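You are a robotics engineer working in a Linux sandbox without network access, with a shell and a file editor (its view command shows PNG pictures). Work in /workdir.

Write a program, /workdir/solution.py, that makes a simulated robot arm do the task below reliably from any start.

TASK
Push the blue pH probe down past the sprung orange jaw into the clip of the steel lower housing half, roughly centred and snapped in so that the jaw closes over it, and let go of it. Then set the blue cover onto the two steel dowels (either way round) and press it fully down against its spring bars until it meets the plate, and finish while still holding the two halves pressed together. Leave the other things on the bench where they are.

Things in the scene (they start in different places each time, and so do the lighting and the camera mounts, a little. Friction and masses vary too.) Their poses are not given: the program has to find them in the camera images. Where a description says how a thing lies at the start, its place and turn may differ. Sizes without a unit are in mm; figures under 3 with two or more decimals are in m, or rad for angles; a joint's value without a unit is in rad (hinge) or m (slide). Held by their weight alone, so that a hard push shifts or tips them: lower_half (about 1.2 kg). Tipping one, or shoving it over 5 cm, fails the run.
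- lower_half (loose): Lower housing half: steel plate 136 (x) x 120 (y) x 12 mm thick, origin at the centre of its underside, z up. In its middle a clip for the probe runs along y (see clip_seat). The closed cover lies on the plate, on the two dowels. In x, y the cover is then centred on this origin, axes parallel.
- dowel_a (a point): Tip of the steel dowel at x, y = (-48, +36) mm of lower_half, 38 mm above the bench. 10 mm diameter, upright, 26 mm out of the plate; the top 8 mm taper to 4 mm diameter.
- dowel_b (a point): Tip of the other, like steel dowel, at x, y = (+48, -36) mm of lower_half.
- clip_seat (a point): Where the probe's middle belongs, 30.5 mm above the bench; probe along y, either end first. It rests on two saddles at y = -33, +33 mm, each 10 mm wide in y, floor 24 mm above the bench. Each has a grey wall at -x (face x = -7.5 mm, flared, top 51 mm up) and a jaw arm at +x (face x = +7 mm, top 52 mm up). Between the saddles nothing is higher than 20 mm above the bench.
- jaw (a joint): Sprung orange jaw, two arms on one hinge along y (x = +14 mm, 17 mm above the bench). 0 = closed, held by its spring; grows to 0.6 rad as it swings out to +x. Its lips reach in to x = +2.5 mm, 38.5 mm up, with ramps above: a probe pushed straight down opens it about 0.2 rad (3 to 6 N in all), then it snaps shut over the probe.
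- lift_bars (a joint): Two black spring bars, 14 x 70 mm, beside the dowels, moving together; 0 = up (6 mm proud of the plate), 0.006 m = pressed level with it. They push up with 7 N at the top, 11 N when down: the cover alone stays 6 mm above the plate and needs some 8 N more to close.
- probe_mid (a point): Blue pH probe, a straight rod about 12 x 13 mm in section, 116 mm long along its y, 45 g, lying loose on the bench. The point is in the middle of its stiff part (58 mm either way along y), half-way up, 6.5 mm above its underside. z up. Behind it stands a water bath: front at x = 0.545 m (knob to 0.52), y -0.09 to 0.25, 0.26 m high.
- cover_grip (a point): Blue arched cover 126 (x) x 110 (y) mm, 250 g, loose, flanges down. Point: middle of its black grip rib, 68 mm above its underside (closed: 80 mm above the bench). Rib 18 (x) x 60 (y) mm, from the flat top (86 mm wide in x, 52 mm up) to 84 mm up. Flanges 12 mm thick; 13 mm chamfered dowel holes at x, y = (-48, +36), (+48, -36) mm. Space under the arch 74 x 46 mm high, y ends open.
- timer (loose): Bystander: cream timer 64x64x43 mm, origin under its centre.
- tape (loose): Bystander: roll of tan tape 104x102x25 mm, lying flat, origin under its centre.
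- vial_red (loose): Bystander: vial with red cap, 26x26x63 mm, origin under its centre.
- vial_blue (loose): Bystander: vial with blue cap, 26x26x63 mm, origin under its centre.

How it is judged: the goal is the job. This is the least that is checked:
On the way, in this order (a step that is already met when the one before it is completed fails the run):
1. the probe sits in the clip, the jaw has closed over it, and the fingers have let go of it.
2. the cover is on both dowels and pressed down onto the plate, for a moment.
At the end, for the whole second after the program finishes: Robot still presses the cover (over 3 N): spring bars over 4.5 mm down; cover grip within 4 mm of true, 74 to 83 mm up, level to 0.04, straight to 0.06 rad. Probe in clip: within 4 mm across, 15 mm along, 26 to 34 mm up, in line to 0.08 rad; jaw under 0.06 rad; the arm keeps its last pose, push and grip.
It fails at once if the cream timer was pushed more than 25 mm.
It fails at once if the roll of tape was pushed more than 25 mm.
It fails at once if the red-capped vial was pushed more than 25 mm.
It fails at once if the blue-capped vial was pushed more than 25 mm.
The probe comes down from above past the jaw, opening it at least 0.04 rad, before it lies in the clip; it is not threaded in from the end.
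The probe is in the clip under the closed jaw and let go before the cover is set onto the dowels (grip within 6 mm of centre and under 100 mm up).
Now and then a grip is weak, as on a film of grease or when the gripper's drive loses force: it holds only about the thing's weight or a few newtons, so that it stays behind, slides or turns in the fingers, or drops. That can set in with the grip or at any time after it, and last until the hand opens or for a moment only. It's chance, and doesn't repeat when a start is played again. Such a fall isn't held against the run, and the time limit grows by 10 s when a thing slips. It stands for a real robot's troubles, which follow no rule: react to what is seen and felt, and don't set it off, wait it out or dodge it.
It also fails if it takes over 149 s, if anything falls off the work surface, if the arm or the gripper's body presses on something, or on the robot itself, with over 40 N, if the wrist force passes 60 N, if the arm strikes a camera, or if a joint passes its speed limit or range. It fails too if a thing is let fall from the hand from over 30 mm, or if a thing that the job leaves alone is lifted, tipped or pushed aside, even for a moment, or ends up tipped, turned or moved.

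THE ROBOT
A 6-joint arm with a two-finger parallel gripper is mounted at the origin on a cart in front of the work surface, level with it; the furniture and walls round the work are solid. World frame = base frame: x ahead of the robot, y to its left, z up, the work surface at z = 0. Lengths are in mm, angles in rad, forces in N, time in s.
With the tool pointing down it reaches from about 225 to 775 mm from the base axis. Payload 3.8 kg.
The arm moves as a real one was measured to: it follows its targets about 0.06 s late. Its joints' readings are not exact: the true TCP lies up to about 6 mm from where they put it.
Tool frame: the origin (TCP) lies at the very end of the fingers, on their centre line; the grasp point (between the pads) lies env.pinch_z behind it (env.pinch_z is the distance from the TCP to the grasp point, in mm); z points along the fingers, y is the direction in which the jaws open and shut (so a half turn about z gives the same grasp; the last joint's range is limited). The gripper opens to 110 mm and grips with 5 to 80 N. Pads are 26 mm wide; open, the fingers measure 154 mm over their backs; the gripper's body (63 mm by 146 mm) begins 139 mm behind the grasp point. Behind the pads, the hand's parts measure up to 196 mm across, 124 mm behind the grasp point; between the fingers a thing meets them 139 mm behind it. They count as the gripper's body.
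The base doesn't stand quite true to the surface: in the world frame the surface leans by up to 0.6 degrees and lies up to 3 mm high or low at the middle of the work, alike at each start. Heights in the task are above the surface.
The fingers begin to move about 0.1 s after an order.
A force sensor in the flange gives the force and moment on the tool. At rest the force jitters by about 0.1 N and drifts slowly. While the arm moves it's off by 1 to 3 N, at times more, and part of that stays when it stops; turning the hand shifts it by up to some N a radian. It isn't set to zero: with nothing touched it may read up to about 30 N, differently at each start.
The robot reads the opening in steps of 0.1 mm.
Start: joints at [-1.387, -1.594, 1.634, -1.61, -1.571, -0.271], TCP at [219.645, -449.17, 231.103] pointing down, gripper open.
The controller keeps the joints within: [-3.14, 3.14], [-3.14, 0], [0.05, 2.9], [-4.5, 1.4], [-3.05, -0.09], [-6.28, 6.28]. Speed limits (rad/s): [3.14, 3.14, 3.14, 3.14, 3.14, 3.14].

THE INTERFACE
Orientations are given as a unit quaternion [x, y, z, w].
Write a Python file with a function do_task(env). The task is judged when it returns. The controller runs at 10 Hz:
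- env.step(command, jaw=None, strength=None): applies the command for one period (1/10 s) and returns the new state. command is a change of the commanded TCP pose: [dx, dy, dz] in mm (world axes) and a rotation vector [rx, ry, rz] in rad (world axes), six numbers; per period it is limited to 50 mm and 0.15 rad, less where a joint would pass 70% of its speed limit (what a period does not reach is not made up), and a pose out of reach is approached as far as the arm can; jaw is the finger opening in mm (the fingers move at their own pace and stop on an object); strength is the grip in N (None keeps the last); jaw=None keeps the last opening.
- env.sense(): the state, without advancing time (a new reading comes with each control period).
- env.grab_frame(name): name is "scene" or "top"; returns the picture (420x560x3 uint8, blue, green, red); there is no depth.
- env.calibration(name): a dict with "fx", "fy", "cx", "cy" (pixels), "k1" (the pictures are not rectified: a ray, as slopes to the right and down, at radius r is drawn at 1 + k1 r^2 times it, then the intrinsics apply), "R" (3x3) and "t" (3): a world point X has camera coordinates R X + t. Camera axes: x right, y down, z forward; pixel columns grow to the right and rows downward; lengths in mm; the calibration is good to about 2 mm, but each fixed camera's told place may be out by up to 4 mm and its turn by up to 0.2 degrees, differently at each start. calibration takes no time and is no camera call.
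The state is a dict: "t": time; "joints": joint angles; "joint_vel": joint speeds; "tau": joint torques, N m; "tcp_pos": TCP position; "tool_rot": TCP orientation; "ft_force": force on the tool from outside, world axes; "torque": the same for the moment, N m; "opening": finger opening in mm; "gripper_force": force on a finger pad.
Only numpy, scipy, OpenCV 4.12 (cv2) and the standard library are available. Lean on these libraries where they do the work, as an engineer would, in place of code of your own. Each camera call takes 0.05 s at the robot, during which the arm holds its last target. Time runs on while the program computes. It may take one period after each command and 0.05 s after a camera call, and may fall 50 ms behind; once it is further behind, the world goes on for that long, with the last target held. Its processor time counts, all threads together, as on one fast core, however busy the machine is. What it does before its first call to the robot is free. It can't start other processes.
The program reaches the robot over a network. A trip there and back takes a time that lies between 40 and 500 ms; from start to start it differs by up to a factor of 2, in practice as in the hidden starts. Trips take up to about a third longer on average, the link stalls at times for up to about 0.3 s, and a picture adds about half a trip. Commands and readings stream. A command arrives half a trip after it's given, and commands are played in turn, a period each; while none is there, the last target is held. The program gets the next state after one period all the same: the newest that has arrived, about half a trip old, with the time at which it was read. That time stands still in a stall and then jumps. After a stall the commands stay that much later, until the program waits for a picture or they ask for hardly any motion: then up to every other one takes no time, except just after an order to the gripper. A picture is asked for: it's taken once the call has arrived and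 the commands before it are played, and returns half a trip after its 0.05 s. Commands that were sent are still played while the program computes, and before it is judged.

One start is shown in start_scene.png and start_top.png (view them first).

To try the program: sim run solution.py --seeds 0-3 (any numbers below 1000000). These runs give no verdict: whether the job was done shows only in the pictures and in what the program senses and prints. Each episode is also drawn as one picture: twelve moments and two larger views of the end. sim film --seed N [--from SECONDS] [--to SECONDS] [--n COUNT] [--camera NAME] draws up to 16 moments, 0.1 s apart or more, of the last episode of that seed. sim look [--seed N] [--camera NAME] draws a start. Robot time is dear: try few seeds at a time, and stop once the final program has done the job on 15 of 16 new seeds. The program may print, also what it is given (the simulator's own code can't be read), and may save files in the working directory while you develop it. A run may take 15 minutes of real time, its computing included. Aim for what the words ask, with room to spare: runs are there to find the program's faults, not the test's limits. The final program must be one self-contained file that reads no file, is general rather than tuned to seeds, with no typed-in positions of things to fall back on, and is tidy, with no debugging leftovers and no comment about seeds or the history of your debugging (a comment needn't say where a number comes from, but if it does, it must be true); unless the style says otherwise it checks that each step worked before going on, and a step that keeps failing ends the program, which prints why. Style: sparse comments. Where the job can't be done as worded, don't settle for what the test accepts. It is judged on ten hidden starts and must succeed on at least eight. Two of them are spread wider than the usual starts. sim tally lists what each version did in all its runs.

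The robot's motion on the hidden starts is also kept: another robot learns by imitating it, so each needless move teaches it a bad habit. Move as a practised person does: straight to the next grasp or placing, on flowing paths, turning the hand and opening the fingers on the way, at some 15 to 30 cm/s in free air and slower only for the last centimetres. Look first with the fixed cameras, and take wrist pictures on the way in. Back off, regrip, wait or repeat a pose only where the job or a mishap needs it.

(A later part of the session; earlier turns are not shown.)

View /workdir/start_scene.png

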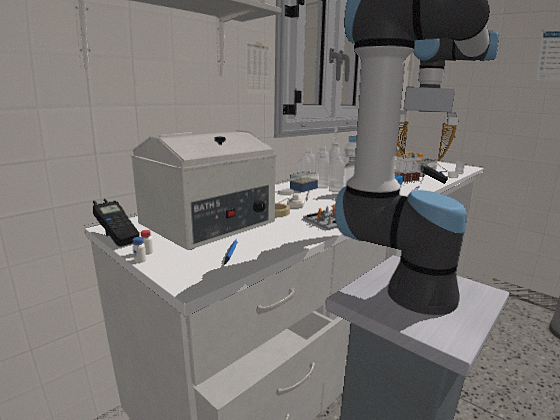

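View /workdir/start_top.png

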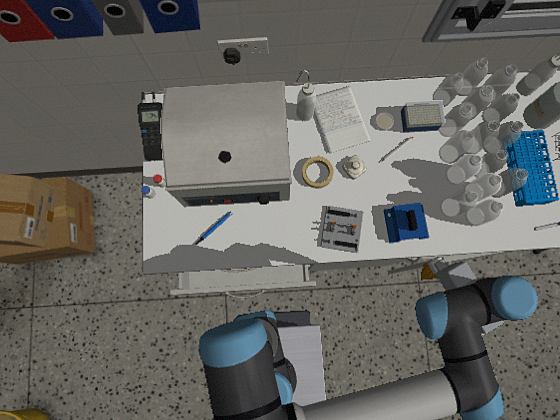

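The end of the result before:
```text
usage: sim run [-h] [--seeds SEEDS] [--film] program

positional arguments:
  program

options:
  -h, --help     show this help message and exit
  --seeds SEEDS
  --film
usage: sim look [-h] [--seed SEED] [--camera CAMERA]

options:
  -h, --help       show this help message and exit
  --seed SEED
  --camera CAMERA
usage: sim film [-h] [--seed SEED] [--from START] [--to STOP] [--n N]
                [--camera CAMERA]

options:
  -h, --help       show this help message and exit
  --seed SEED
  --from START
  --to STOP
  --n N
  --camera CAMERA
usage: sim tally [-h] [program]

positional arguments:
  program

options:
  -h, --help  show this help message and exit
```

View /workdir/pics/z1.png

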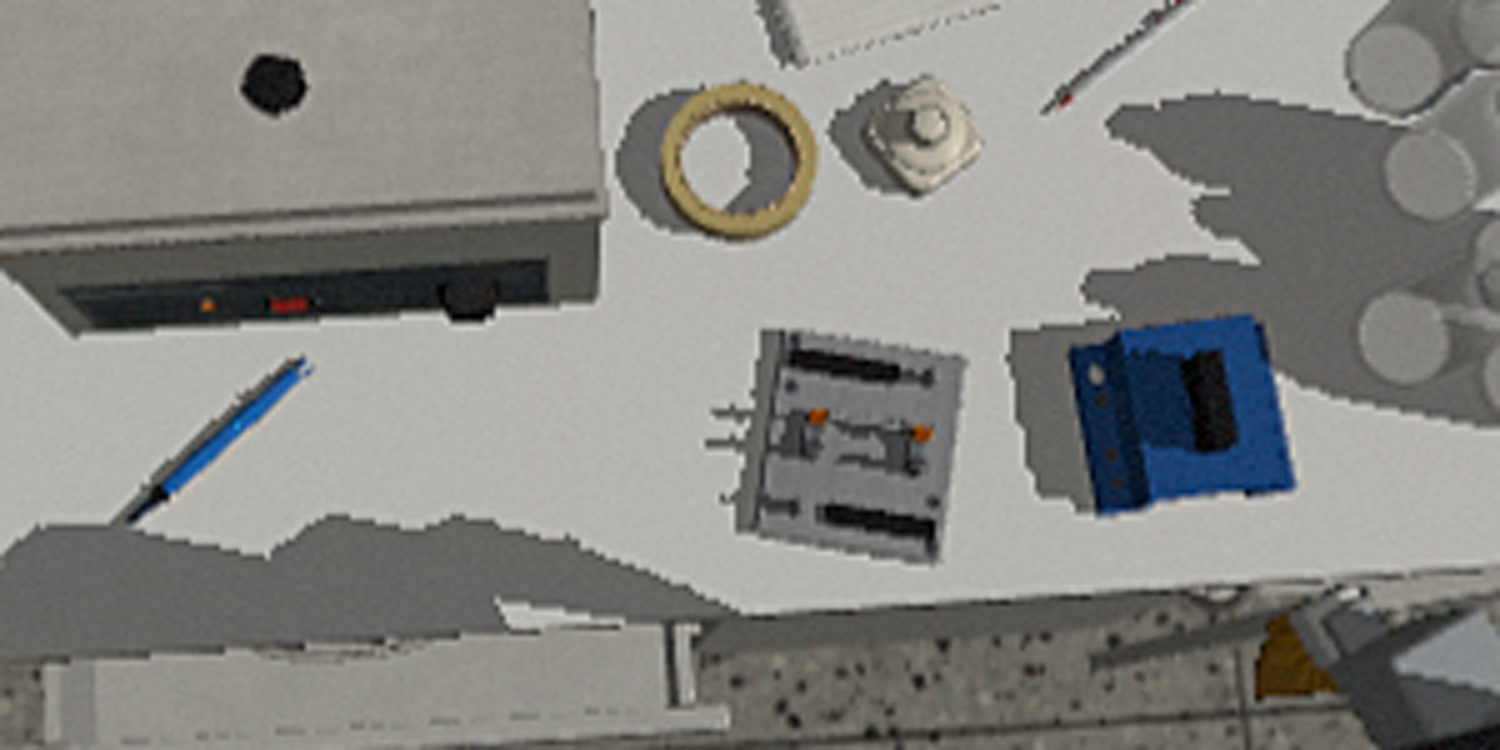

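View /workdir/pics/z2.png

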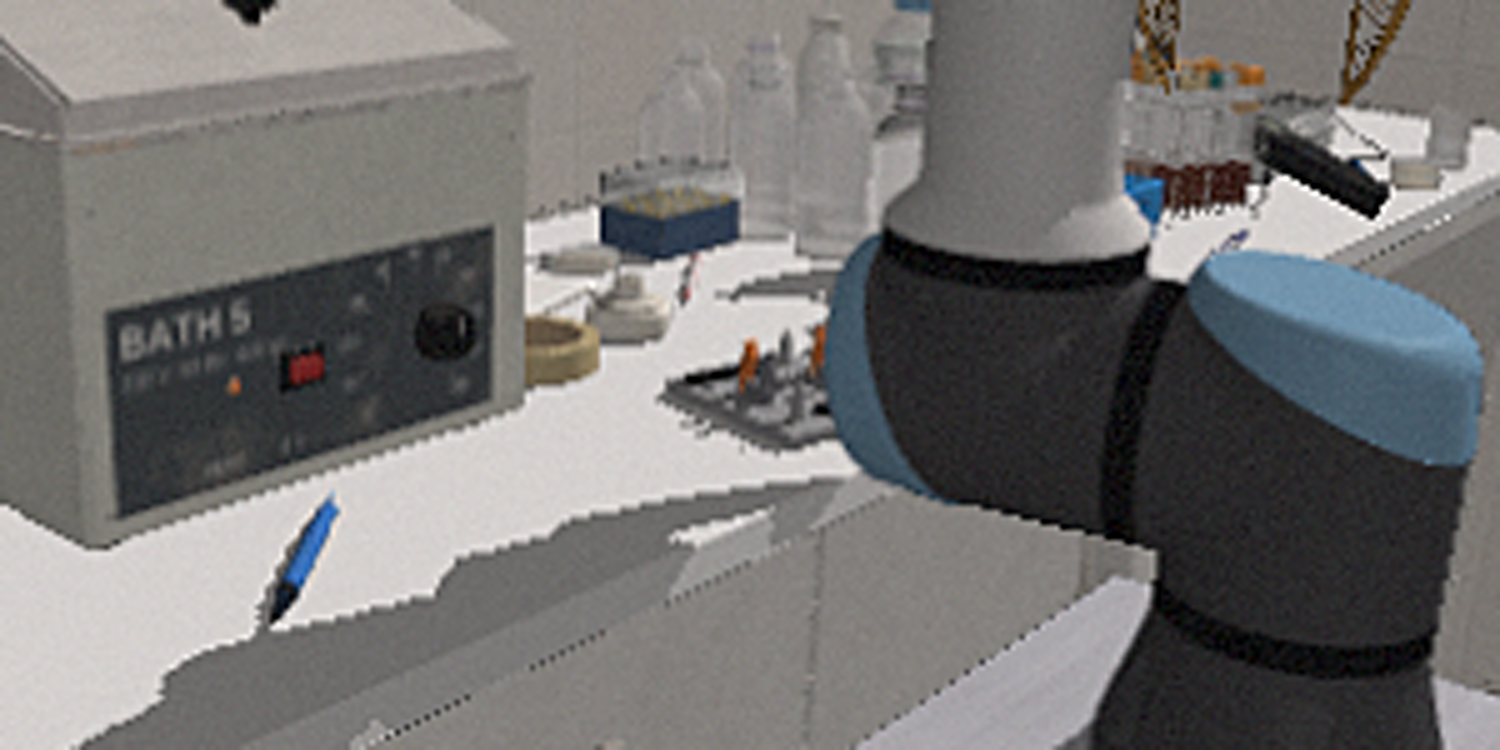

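```bash
cd /workdir; mkdir -p data; cat > grab.py <<'E'
import numpy as np, cv2, pickle, time, os
def do_task(env):
    s=env.sense(); print(s, env.pinch_z, [a for a in dir(env) if not a.startswith('_')])
    d={}
    for n in('top','scene'):
        d[n]=[env.grab_frame(n) for _ in range(3)]; d['c'+n]=env.calibration(n); print(env.sense()['t'])
        print(d['c'+n])
    k=len(os.listdir('/workdir/data'))
    pickle.dump(d,open('/workdir/data/s_%d.pkl'%(time.time_ns()),'wb'))
E
time sim run grab.py --seeds 0-1; ls data pics; sim look --seed 2; sim look --seed 2 --camera top; sim look --seed 2 --camera xx
```

```text
seed 0: ran (6.65 s)
  peaks (forces smoothed over 0.04 s; joint_speed as a share of its limit): {'wrist_N': 0.03, 'joint_speed': 0.0}
  printed:
    {'t': 0.0, 'joints': array([-1.387296, -1.594296,  1.6338  , -1.610304, -1.5708  , -0.271308]), 'joint_vel': array([ 1.60722943e-03, -1.56340583e-03, -3.07312467e-03, -1.63448697e-03,
           -3.29238714e-03,  1.79972460e-06]), 'tau': array([ 2.14885966e-01, -2.34068460e+01, -2.45405329e+01, -2.84716983e+00,
            2.15627498e-02,  1.67318343e-02]), 'tcp_pos': array([ 219.64756072, -449.17051893,  231.10148226]), 'tool_rot': array([ 5.29485537e-01,  8.48318965e-01, -2.59484538e-06, -1.13996922e-07]), 'ft_force': array([  5.12106172,   9.73293916, -16.29567205]), 'torque': array([ 0.35437981, -0.32920153, -0.084761  ]), 'gripper_force': 0.0, 'opening': 110.52199999999999} 18.9 ['MotionError', 'calibration', 'grab_frame', 'pinch_z', 'sense', 'step']
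    2.3917
    {'fx': 424.90198284601416, 'fy': 424.90198284601416, 'cx': 279.57018905004816, 'cy': 209.1866574537077, 'k1': -0.0137864030201102, 'R': array([[-0.0026711 , -0.99999345,  0.00244138],
           [-0.97759286,  0.00209736, -0.21049416],
           [ 0.21048766, -0.00294893, -0.97759207]]), 't': array([ -43.86554354,  539.998278  , 1271.96180293])}
    5.0583
    {'fx': 349.24864215287363, 'fy': 349.24864215287363, 'cx': 276.37508142488946, 'cy': 205.9704117475435, 'k1': -0.08855128569082156, 'R': array([[-0.74070819, -0.67155415, -0.01914154],
           [-0.18961814,  0.2363079 , -0.95299713],
           [ 0.64451248, -0.7022632 , -0.30237405]]), 't': array([324.17404249, 178.50091963, 766.87556279])}
seed 1: ran (6.45 s)
  peaks (forces smoothed over 0.04 s; joint_speed as a share of its limit): {'wrist_N': 0.03, 'joint_speed': 0.0}
  printed:
    {'t': 0.0, 'joints': array([-1.387296, -1.594296,  1.6338  , -1.610304, -1.5708  , -0.271296]), 'joint_vel': array([-0.00091876,  0.00021724, -0.00253437, -0.00026625,  0.00373666,
            0.00318902]), 'tau': array([  0.22398692, -23.46187948, -24.51976132,  -2.84093723,
             0.0679392 ,   0.03902669]), 'tcp_pos': array([ 219.64756072, -449.17051893,  231.10148226]), 'tool_rot': array([ 5.29490626e-01,  8.48315788e-01, -2.59484607e-06, -1.13981353e-07]), 'ft_force': array([ 1.41907698, -9.35693908, -4.20417052]), 'torque': array([-0.11197183, -0.01422756,  0.00100043]), 'gripper_force': 0.0, 'opening': 110.52199999999999} 18.9 ['MotionError', 'calibration', 'grab_frame', 'pinch_z', 'sense', 'step']
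    2.2583
    {'fx': 424.90198284601416, 'fy': 424.90198284601416, 'cx': 279.57018905004816, 'cy': 209.1866574537077, 'k1': -0.0137864030201102, 'R': array([[-0.01899492, -0.99980339,  0.0056902 ],
           [-0.98230141,  0.0176011 , -0.18647827],
           [ 0.18634146, -0.00913163, -0.98244261]]), 't': array([ -55.40999164,  511.11559291, 1281.20077944])}
    4.8667
    {'fx': 349.24864215287363, 'fy': 349.24864215287363, 'cx': 276.37508142488946, 'cy': 205.9704117475435, 'k1': -0.08855128569082156, 'R': array([[-0.71835013, -0.69567881,  0.002021  ],
           [-0.21536152,  0.21961565, -0.95151899],
           [ 0.66150775, -0.68395904, -0.30758338]]), 't': array([361.08596616, 187.76819832, 763.07291527])}
2 run
data:
s_1799213714665769087.pkl
s_1799213714888939240.pkl

pics:
z1.png
z2.png
picture: /workdir/pics/look_1.png
picture: /workdir/pics/look_2.png

real	0m9.689s
user	0m0.029s
sys	0m0.016s
refused: cameras: scene, top
```

View /workdir/pics/look_1.png

View /workdir/pics/look_2.png

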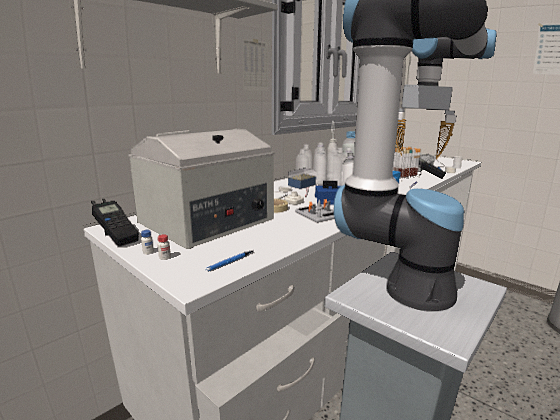

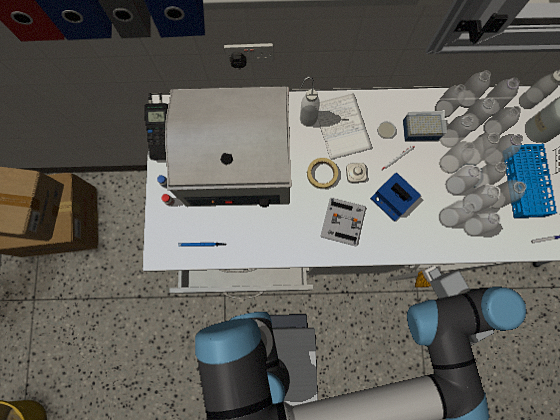

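```bash
cd /workdir; rm data/*; cat > grab.py <<'E'
import pickle, time
def do_task(env):
    d={}
    for n in('top','scene'):
        d[n]=env.grab_frame(n); d['c'+n]=env.calibration(n)
    d['t']=env.sense()['t']; print(d['t'])
    name='s_%d'%time.time_ns(); print(name)
    pickle.dump(d,open('/workdir/data/%s.pkl'%name,'wb'))
E
sim run grab.py --seeds 0-15 > grab.log; python3 - <<'E'
import re,os
t=open('grab.log').read()
for s,tt,n in re.findall(r'seed (\d+):.*?printed:\s+(\S+)\s+(s_\d+)',t,re.S):
    os.rename(f'data/{n}.pkl',f'data/start{s}.pkl'); print(s,tt)
import pickle,cv2,numpy as np
ims=[];im2=[]
for s in range(16):
    d=pickle.load(open(f'data/start{s}.pkl','rb'))
    ims.append(cv2.resize(d['top'][140:290,130:490],None,fx=1.5,fy=1.5))
    im2.append(cv2.resize(d['scene'][160:310,90:450],None,fx=1.5,fy=1.5))
    for n in('ctop','cscene'):
        c=d[n];print(np.round(-c['R'].T@c['t']),end='')
    print()
cv2.imwrite('pics/m.png',np.vstack([np.hstack(ims[i:i+4]) for i in range(0,16,4)]))
cv2.imwrite('pics/m2.png',np.vstack([np.hstack(im2[i:i+4]) for i in range(0,16,4)]))
E
```

View /workdir/pics/m.png

```text
0 1.5667
1 1.4333
2 1.4417
3 1.3917
4 1.3667
5 1.2333
6 0.95
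7 1.4167
8 1.1917
9 1.6
10 1.4833
11 0.95
12 1.275
13 1.4833
14 0.8917
15 0.9583
[ 260.  -41. 1357.][-220.  714.  408.]
[ 262.  -53. 1354.][-205.  732.  413.]
[ 247.  -59. 1381.][-224.  712.  419.]
[ 262.  -60. 1376.][-215.  723.  423.]
[ 264.  -54. 1352.][-209.  735.  433.]
[ 238.  -54. 1381.][-214.  740.  410.]
[ 247.  -73. 1381.][-203.  740.  434.]
[ 264.  -43. 1351.][-234.  719.  407.]
[ 237.  -46. 1371.][-236.  732.  430.]
[ 234.  -60. 1377.][-223.  745.  410.]
[ 251.  -56. 1384.][-233.  733.  408.]
[ 240.  -55. 1352.][-232.  737.  431.]
[ 244.  -62. 1384.][-204.  728.  426.]
[ 262.  -68. 1359.][-215.  731.  411.]
[ 238.  -60. 1351.][-214.  728.  408.]
[ 240.  -69. 1350.][-238.  727.  407.]
```

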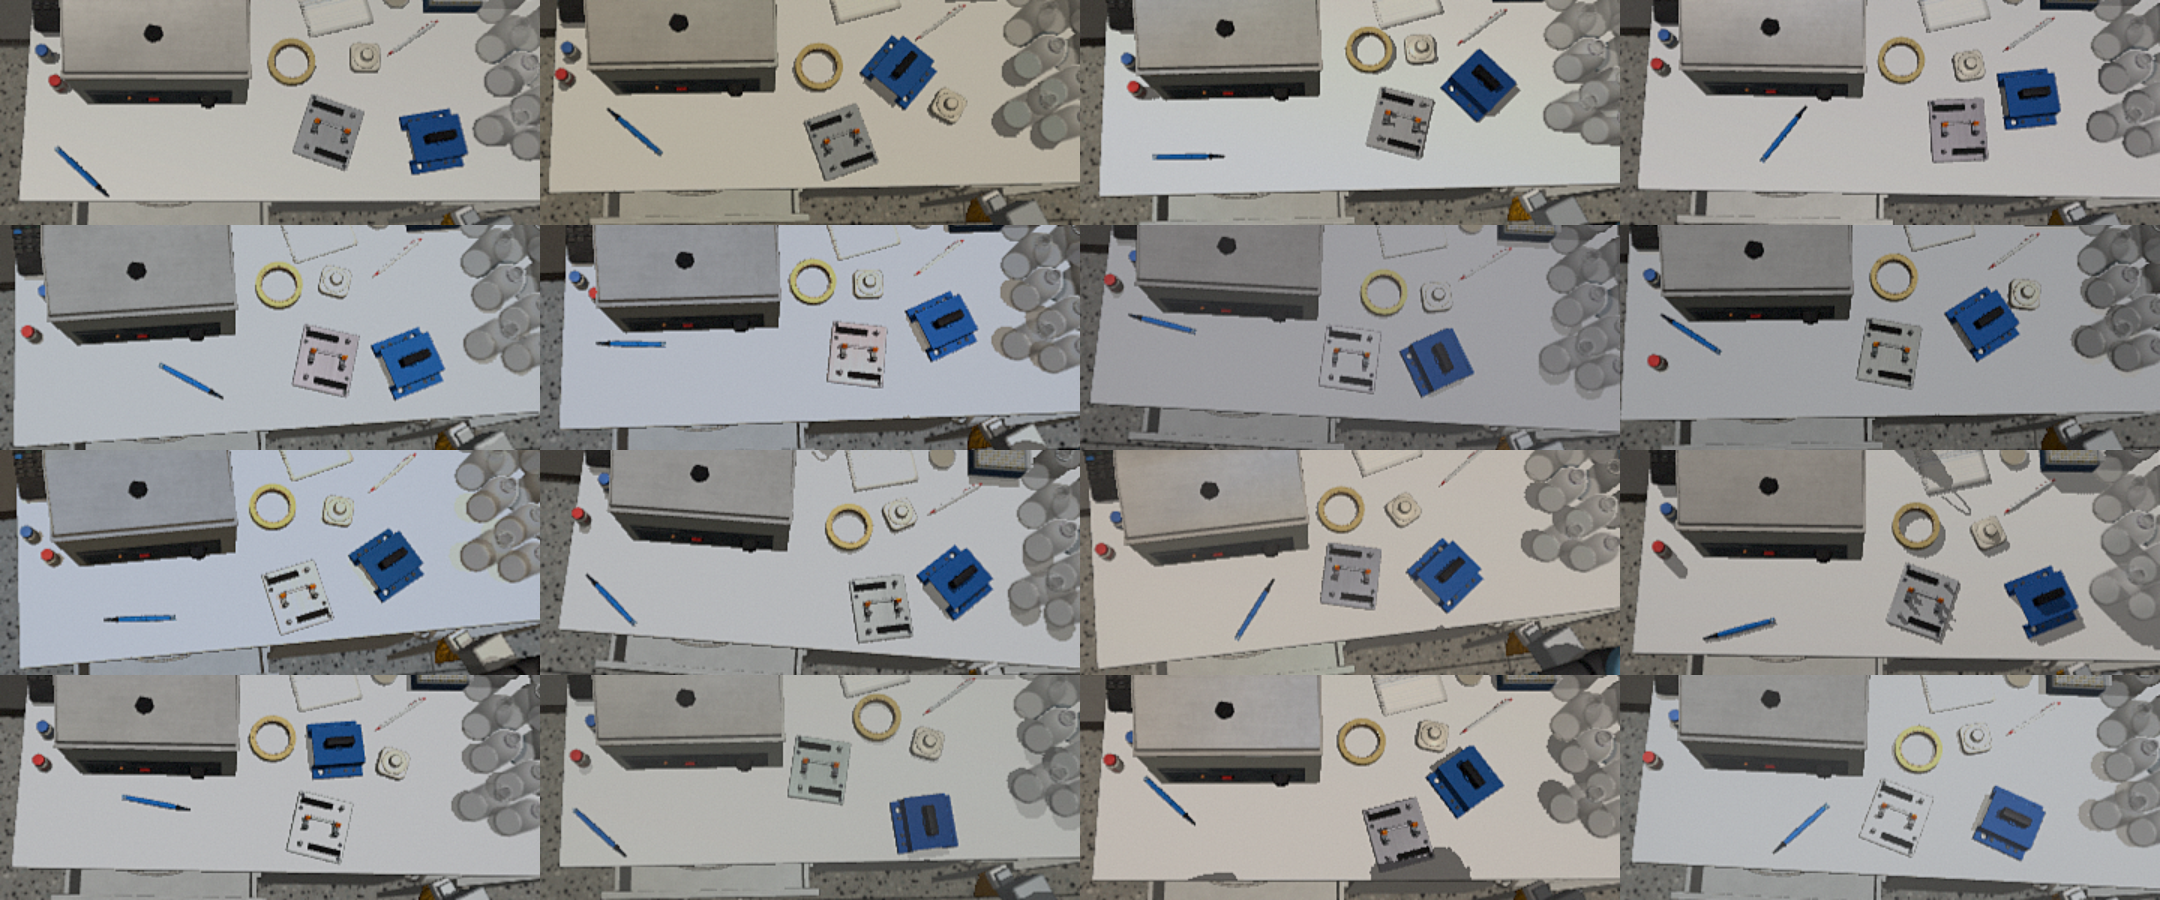

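```bash
cd /workdir; cat > util.py <<'E'
import pickle,cv2,numpy as np
def load(s): return pickle.load(open(f'data/start{s}.pkl','rb'))
def proj(c,X):
    P=np.asarray(X,float)@c['R'].T+c['t']; a=P[...,:2]/P[...,2:]
    a=a*(1+c['k1']*(a**2).sum(-1,keepdims=True))
    return a*[c['fx'],c['fy']]+[c['cx'],c['cy']]
def ortho(im,c,x0,x1,y0,y1,z,res):
    xs=np.arange(x1,x0,-res);ys=np.arange(y1,y0,-res)
    X,Y=np.meshgrid(xs,ys,indexing='ij')
    uv=proj(c,np.stack([X,Y,X*0+z],-1)).astype(np.float32)
    return cv2.remap(im,uv[...,0],uv[...,1],cv2.INTER_CUBIC)
def tile(ims,n): 
    ims=list(ims)
    while len(ims)%n: ims.append(ims[0]*0)
    return np.vstack([np.hstack(ims[i:i+n]) for i in range(0,len(ims),n)])
E
python3 - <<'E'
from util import *
o=[]
for s in (0,6,11,12,13,14):
    d=load(s); im=ortho(d['top'],d['ctop'],300,700,-600,400,0,1)
    for x in range(300,700,100): cv2.line(im,(0,700-x),(999,700-x),(0,255,0),1); cv2.putText(im,str(x),(0,700-x),0,.5,(0,0,255))
    for y in range(-600,400,100): cv2.line(im,(400-y,0),(400-y,399),(0,255,0),1); cv2.putText(im,str(y),(400-y,15),0,.5,(0,0,255))
    o.append(im)
cv2.imwrite('pics/m.png',tile(o,2))
o=[]
for s in (0,5,6,8,11,14):
    d=load(s); 
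    o.append(cv2.resize(d['top'][175:275,300:450],None,fx=6,fy=6,interpolation=cv2.INTER_NEAREST))
cv2.imwrite('pics/m2.png',tile(o,2))
E
```

View /workdir/pics/m.png

View /workdir/pics/m2.png

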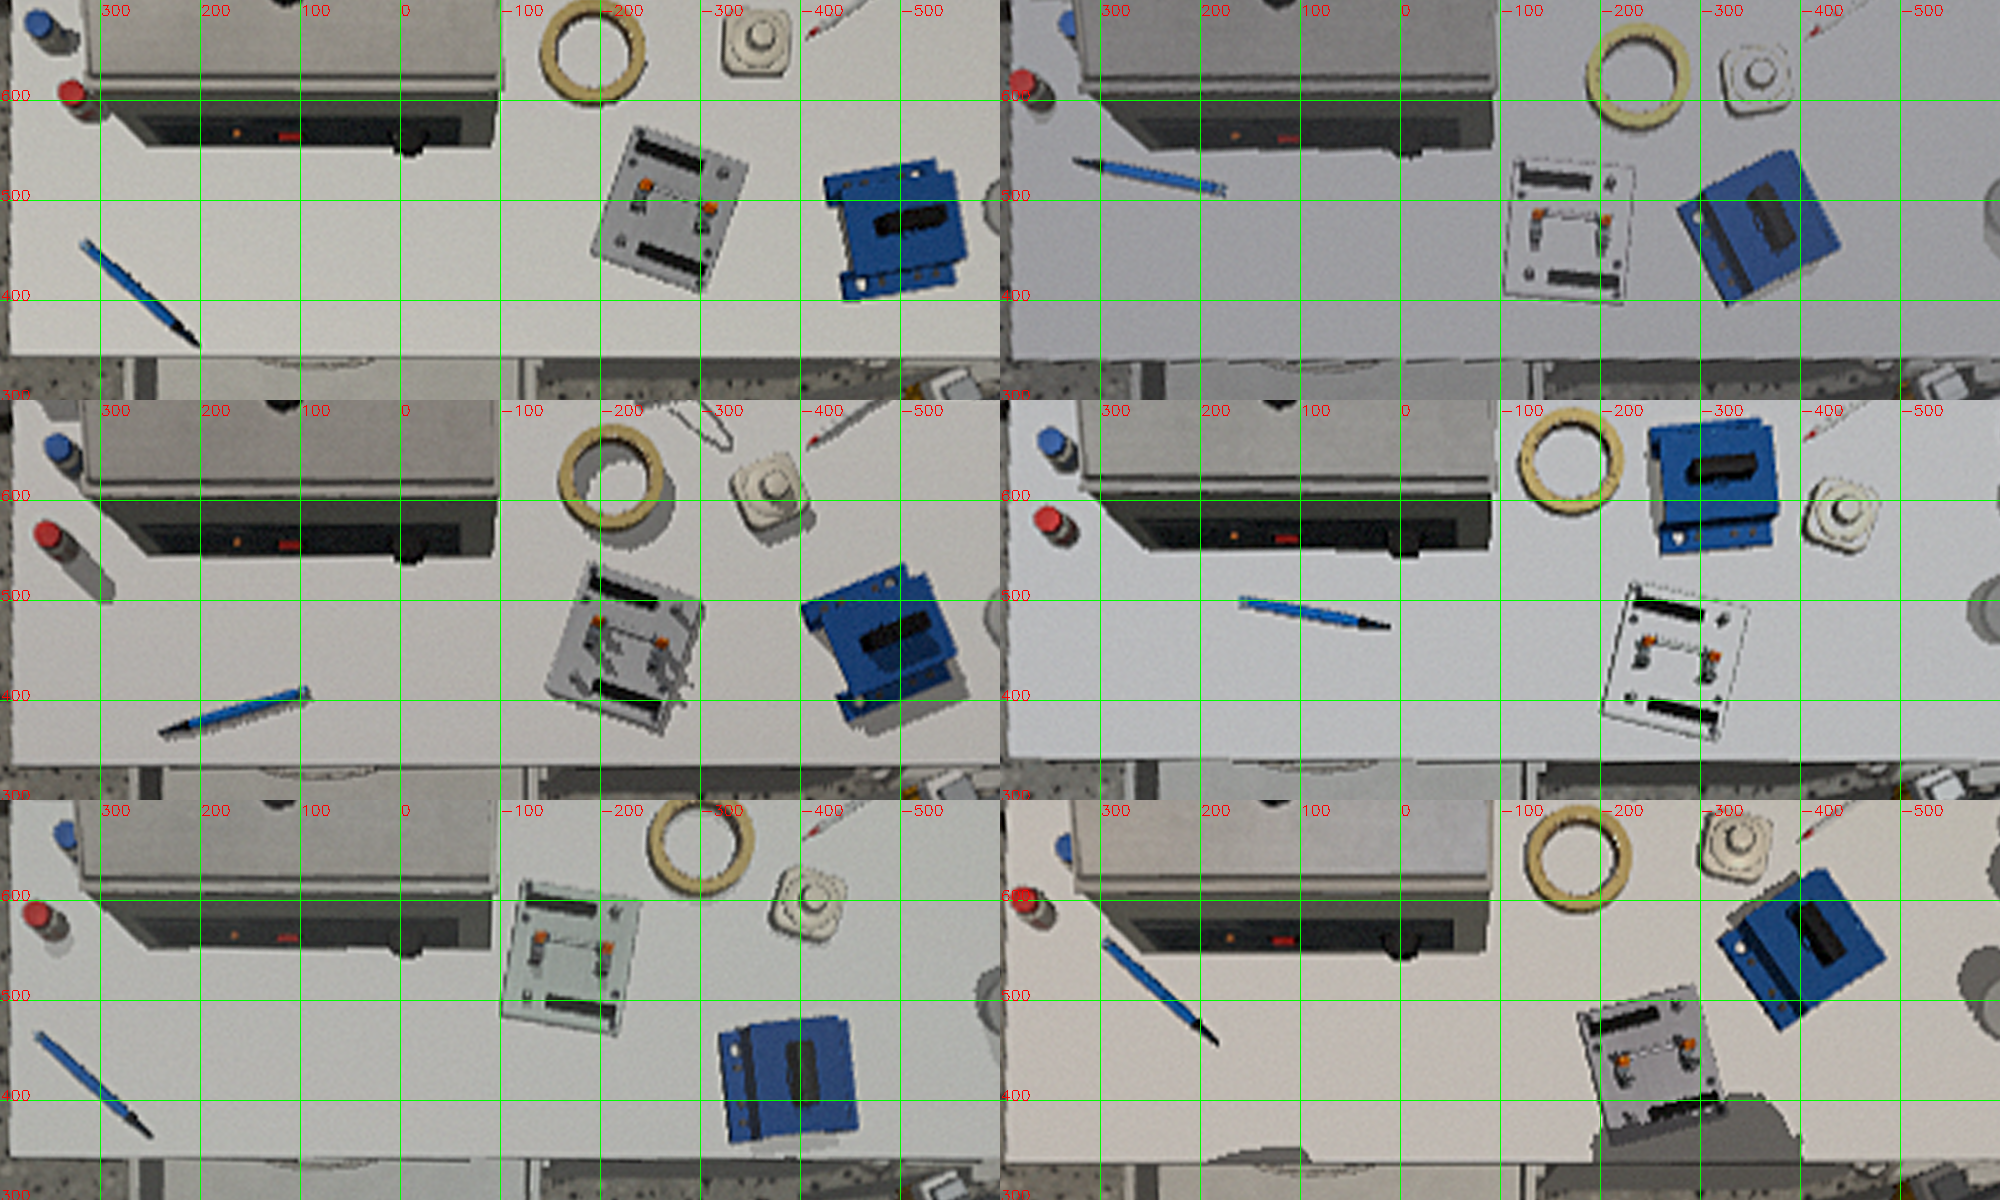

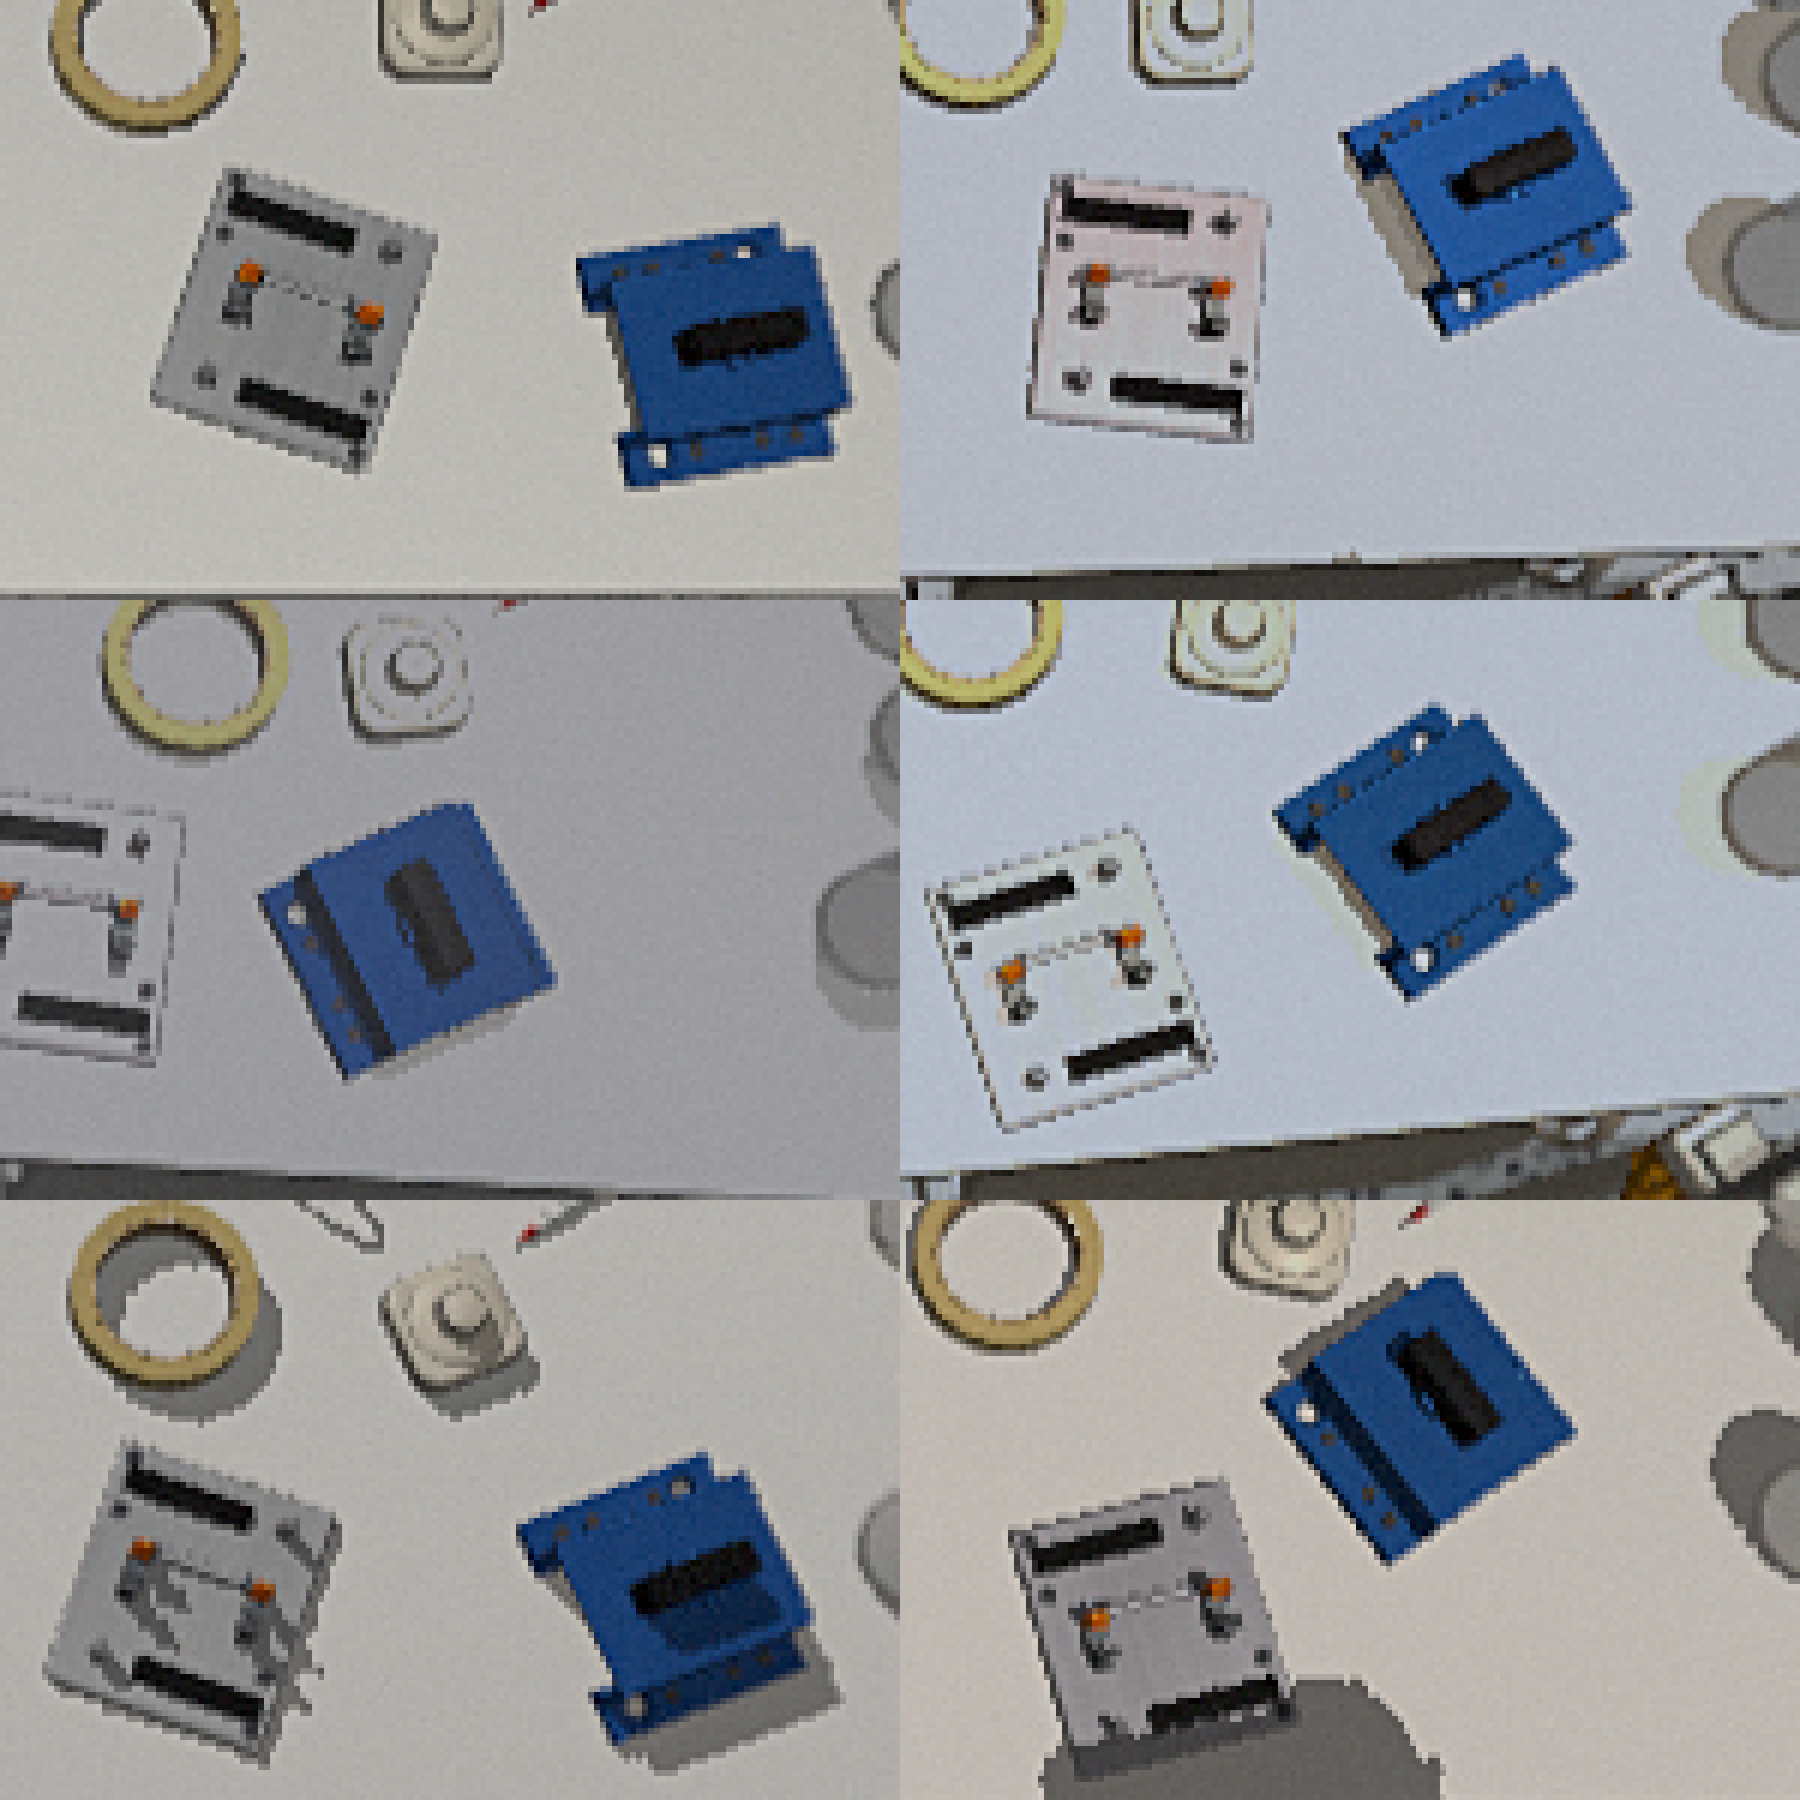

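```bash
cd /workdir; cat > vis.py <<'E'
import itertools
import cv2
import numpy as np
from scipy.optimize import least_squares
from scipy.spatial.transform import Rotation as Rot
from util import *
def box(x0,x1,y0,y1,z0,z1): return np.array(list(itertools.product((x0,x1),(y0,y1),(z0,z1))),float)
def place(pts,p,z=0):
    c,s=np.cos(p[2]),np.sin(p[2]); return pts@np.array([[c,s,0],[-s,c,0],[0,0,1]])+[p[0],p[1],z]
def unproj(c,uv,z):
    K=np.array([[c['fx'],0,c['cx']],[0,c['fy'],c['cy']],[0,0,1]])
    a=cv2.undistortPoints(np.asarray(uv,float).reshape(-1,1,2),K,np.array([c['k1'],0,0,0])).reshape(-1,2)
    d=np.c_[a,np.ones(len(a))]@c['R']; o=-c['R'].T@c['t']
    return o+d*((z-o[2])/d[:,2:])
def feats(im,c):
    g=np.mgrid[370:530:10,-500:300:10].reshape(2,-1).T
    uv=proj(c,np.c_[g,np.zeros(len(g))]).round().astype(int)
    px=im[uv[:,1],uv[:,0]].astype(float); b=px.sum(1); w=np.median(px[b>=np.percentile(b,50)],0)
    f=im/w
    return f,w
E
python3 - <<'E'
from vis import *
o=[]
for s in (0,5,6,8,11,14):
    d=load(s); f,w=feats(d['top'],d['ctop']); print(w)
    B,G,R=f.transpose(2,0,1)
    bl=(B-R)/(B+R+.15); og=(R-B)-abs(0)*G
    o.append(cv2.resize(np.hstack([np.clip(a[170:280,140:460]*255,0,255).astype(np.uint8) for a in(bl*1.3,R-(B+G)/2,f.max(2)*2)]),None,fx=2,fy=2,interpolation=0))
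cv2.imwrite('pics/m.png',np.vstack(o))
o=[]
for s in range(16):
    d=load(s); f,w=feats(d['top'],d['ctop'])
    B,G,R=f.transpose(2,0,1)
    m=((B-R)/(B+R+.15)>.25); v,u=np.nonzero(m); P=unproj(d['ctop'],np.c_[u,v],8); P=P[(P[:,0]<560)&(P[:,0]>340)&(P[:,1]>-80)&(P[:,1]<380)]
    c=P.mean(0); a=np.linalg.svd(P-c)[2][0]; t=(P-c)@a; print(s,c.round(),np.degrees(np.arctan(a[0]/a[1])).round(),t.min().round(),t.max().round())
    uv=proj(d['ctop'],c).astype(int); us=proj(d['cscene'],c).astype(int)
    o.append(cv2.resize(np.hstack([d['top'][uv[1]-30:uv[1]+30,uv[0]-35:uv[0]+35],d['scene'][us[1]-30:us[1]+30,us[0]-35:us[0]+35]]),None,fx=5,fy=5,interpolation=0))
cv2.imwrite('pics/m2.png',tile(o[:12],3))
E
```

View /workdir/pics/m.png

View /workdir/pics/m2.png

```text
[182. 188. 190.]
[195. 185. 179.]
[161. 157. 157.]
[201. 188. 180.]
[172. 176. 179.]
[178. 186. 192.]
0 [411. 264.   8.] 42.0 -67.0 80.0
1 [462. 205.   8.] 14.0 -196.0 69.0
2 [425. 208.   8.] 1.0 -57.0 66.0
3 [461.  78.   8.] -51.0 -163.0 69.0
4 [453.  18.   8.] 33.0 -144.0 73.0
5 [521. 222.   8.] 1.0 -76.0 99.0
6 [522. 241.   8.] 11.0 -74.0 59.0
7 [520. 238.   8.] 17.0 -176.0 73.0
8 [420. 120.   8.] 4.0 -57.0 71.0
9 [414. 279.   8.] 40.0 -69.0 64.0
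10 [421.  48.   8.] -52.0 -56.0 56.0
11 [396. 153.   8.] -31.0 -76.0 258.0
12 [487.  93.   8.] 10.0 -74.0 65.0
13 [422. 313.   8.] 42.0 -57.0 56.0
14 [513. 243.   8.] 31.0 -172.0 63.0
15 [435.  30.   8.] -45.0 -63.0 57.0
```

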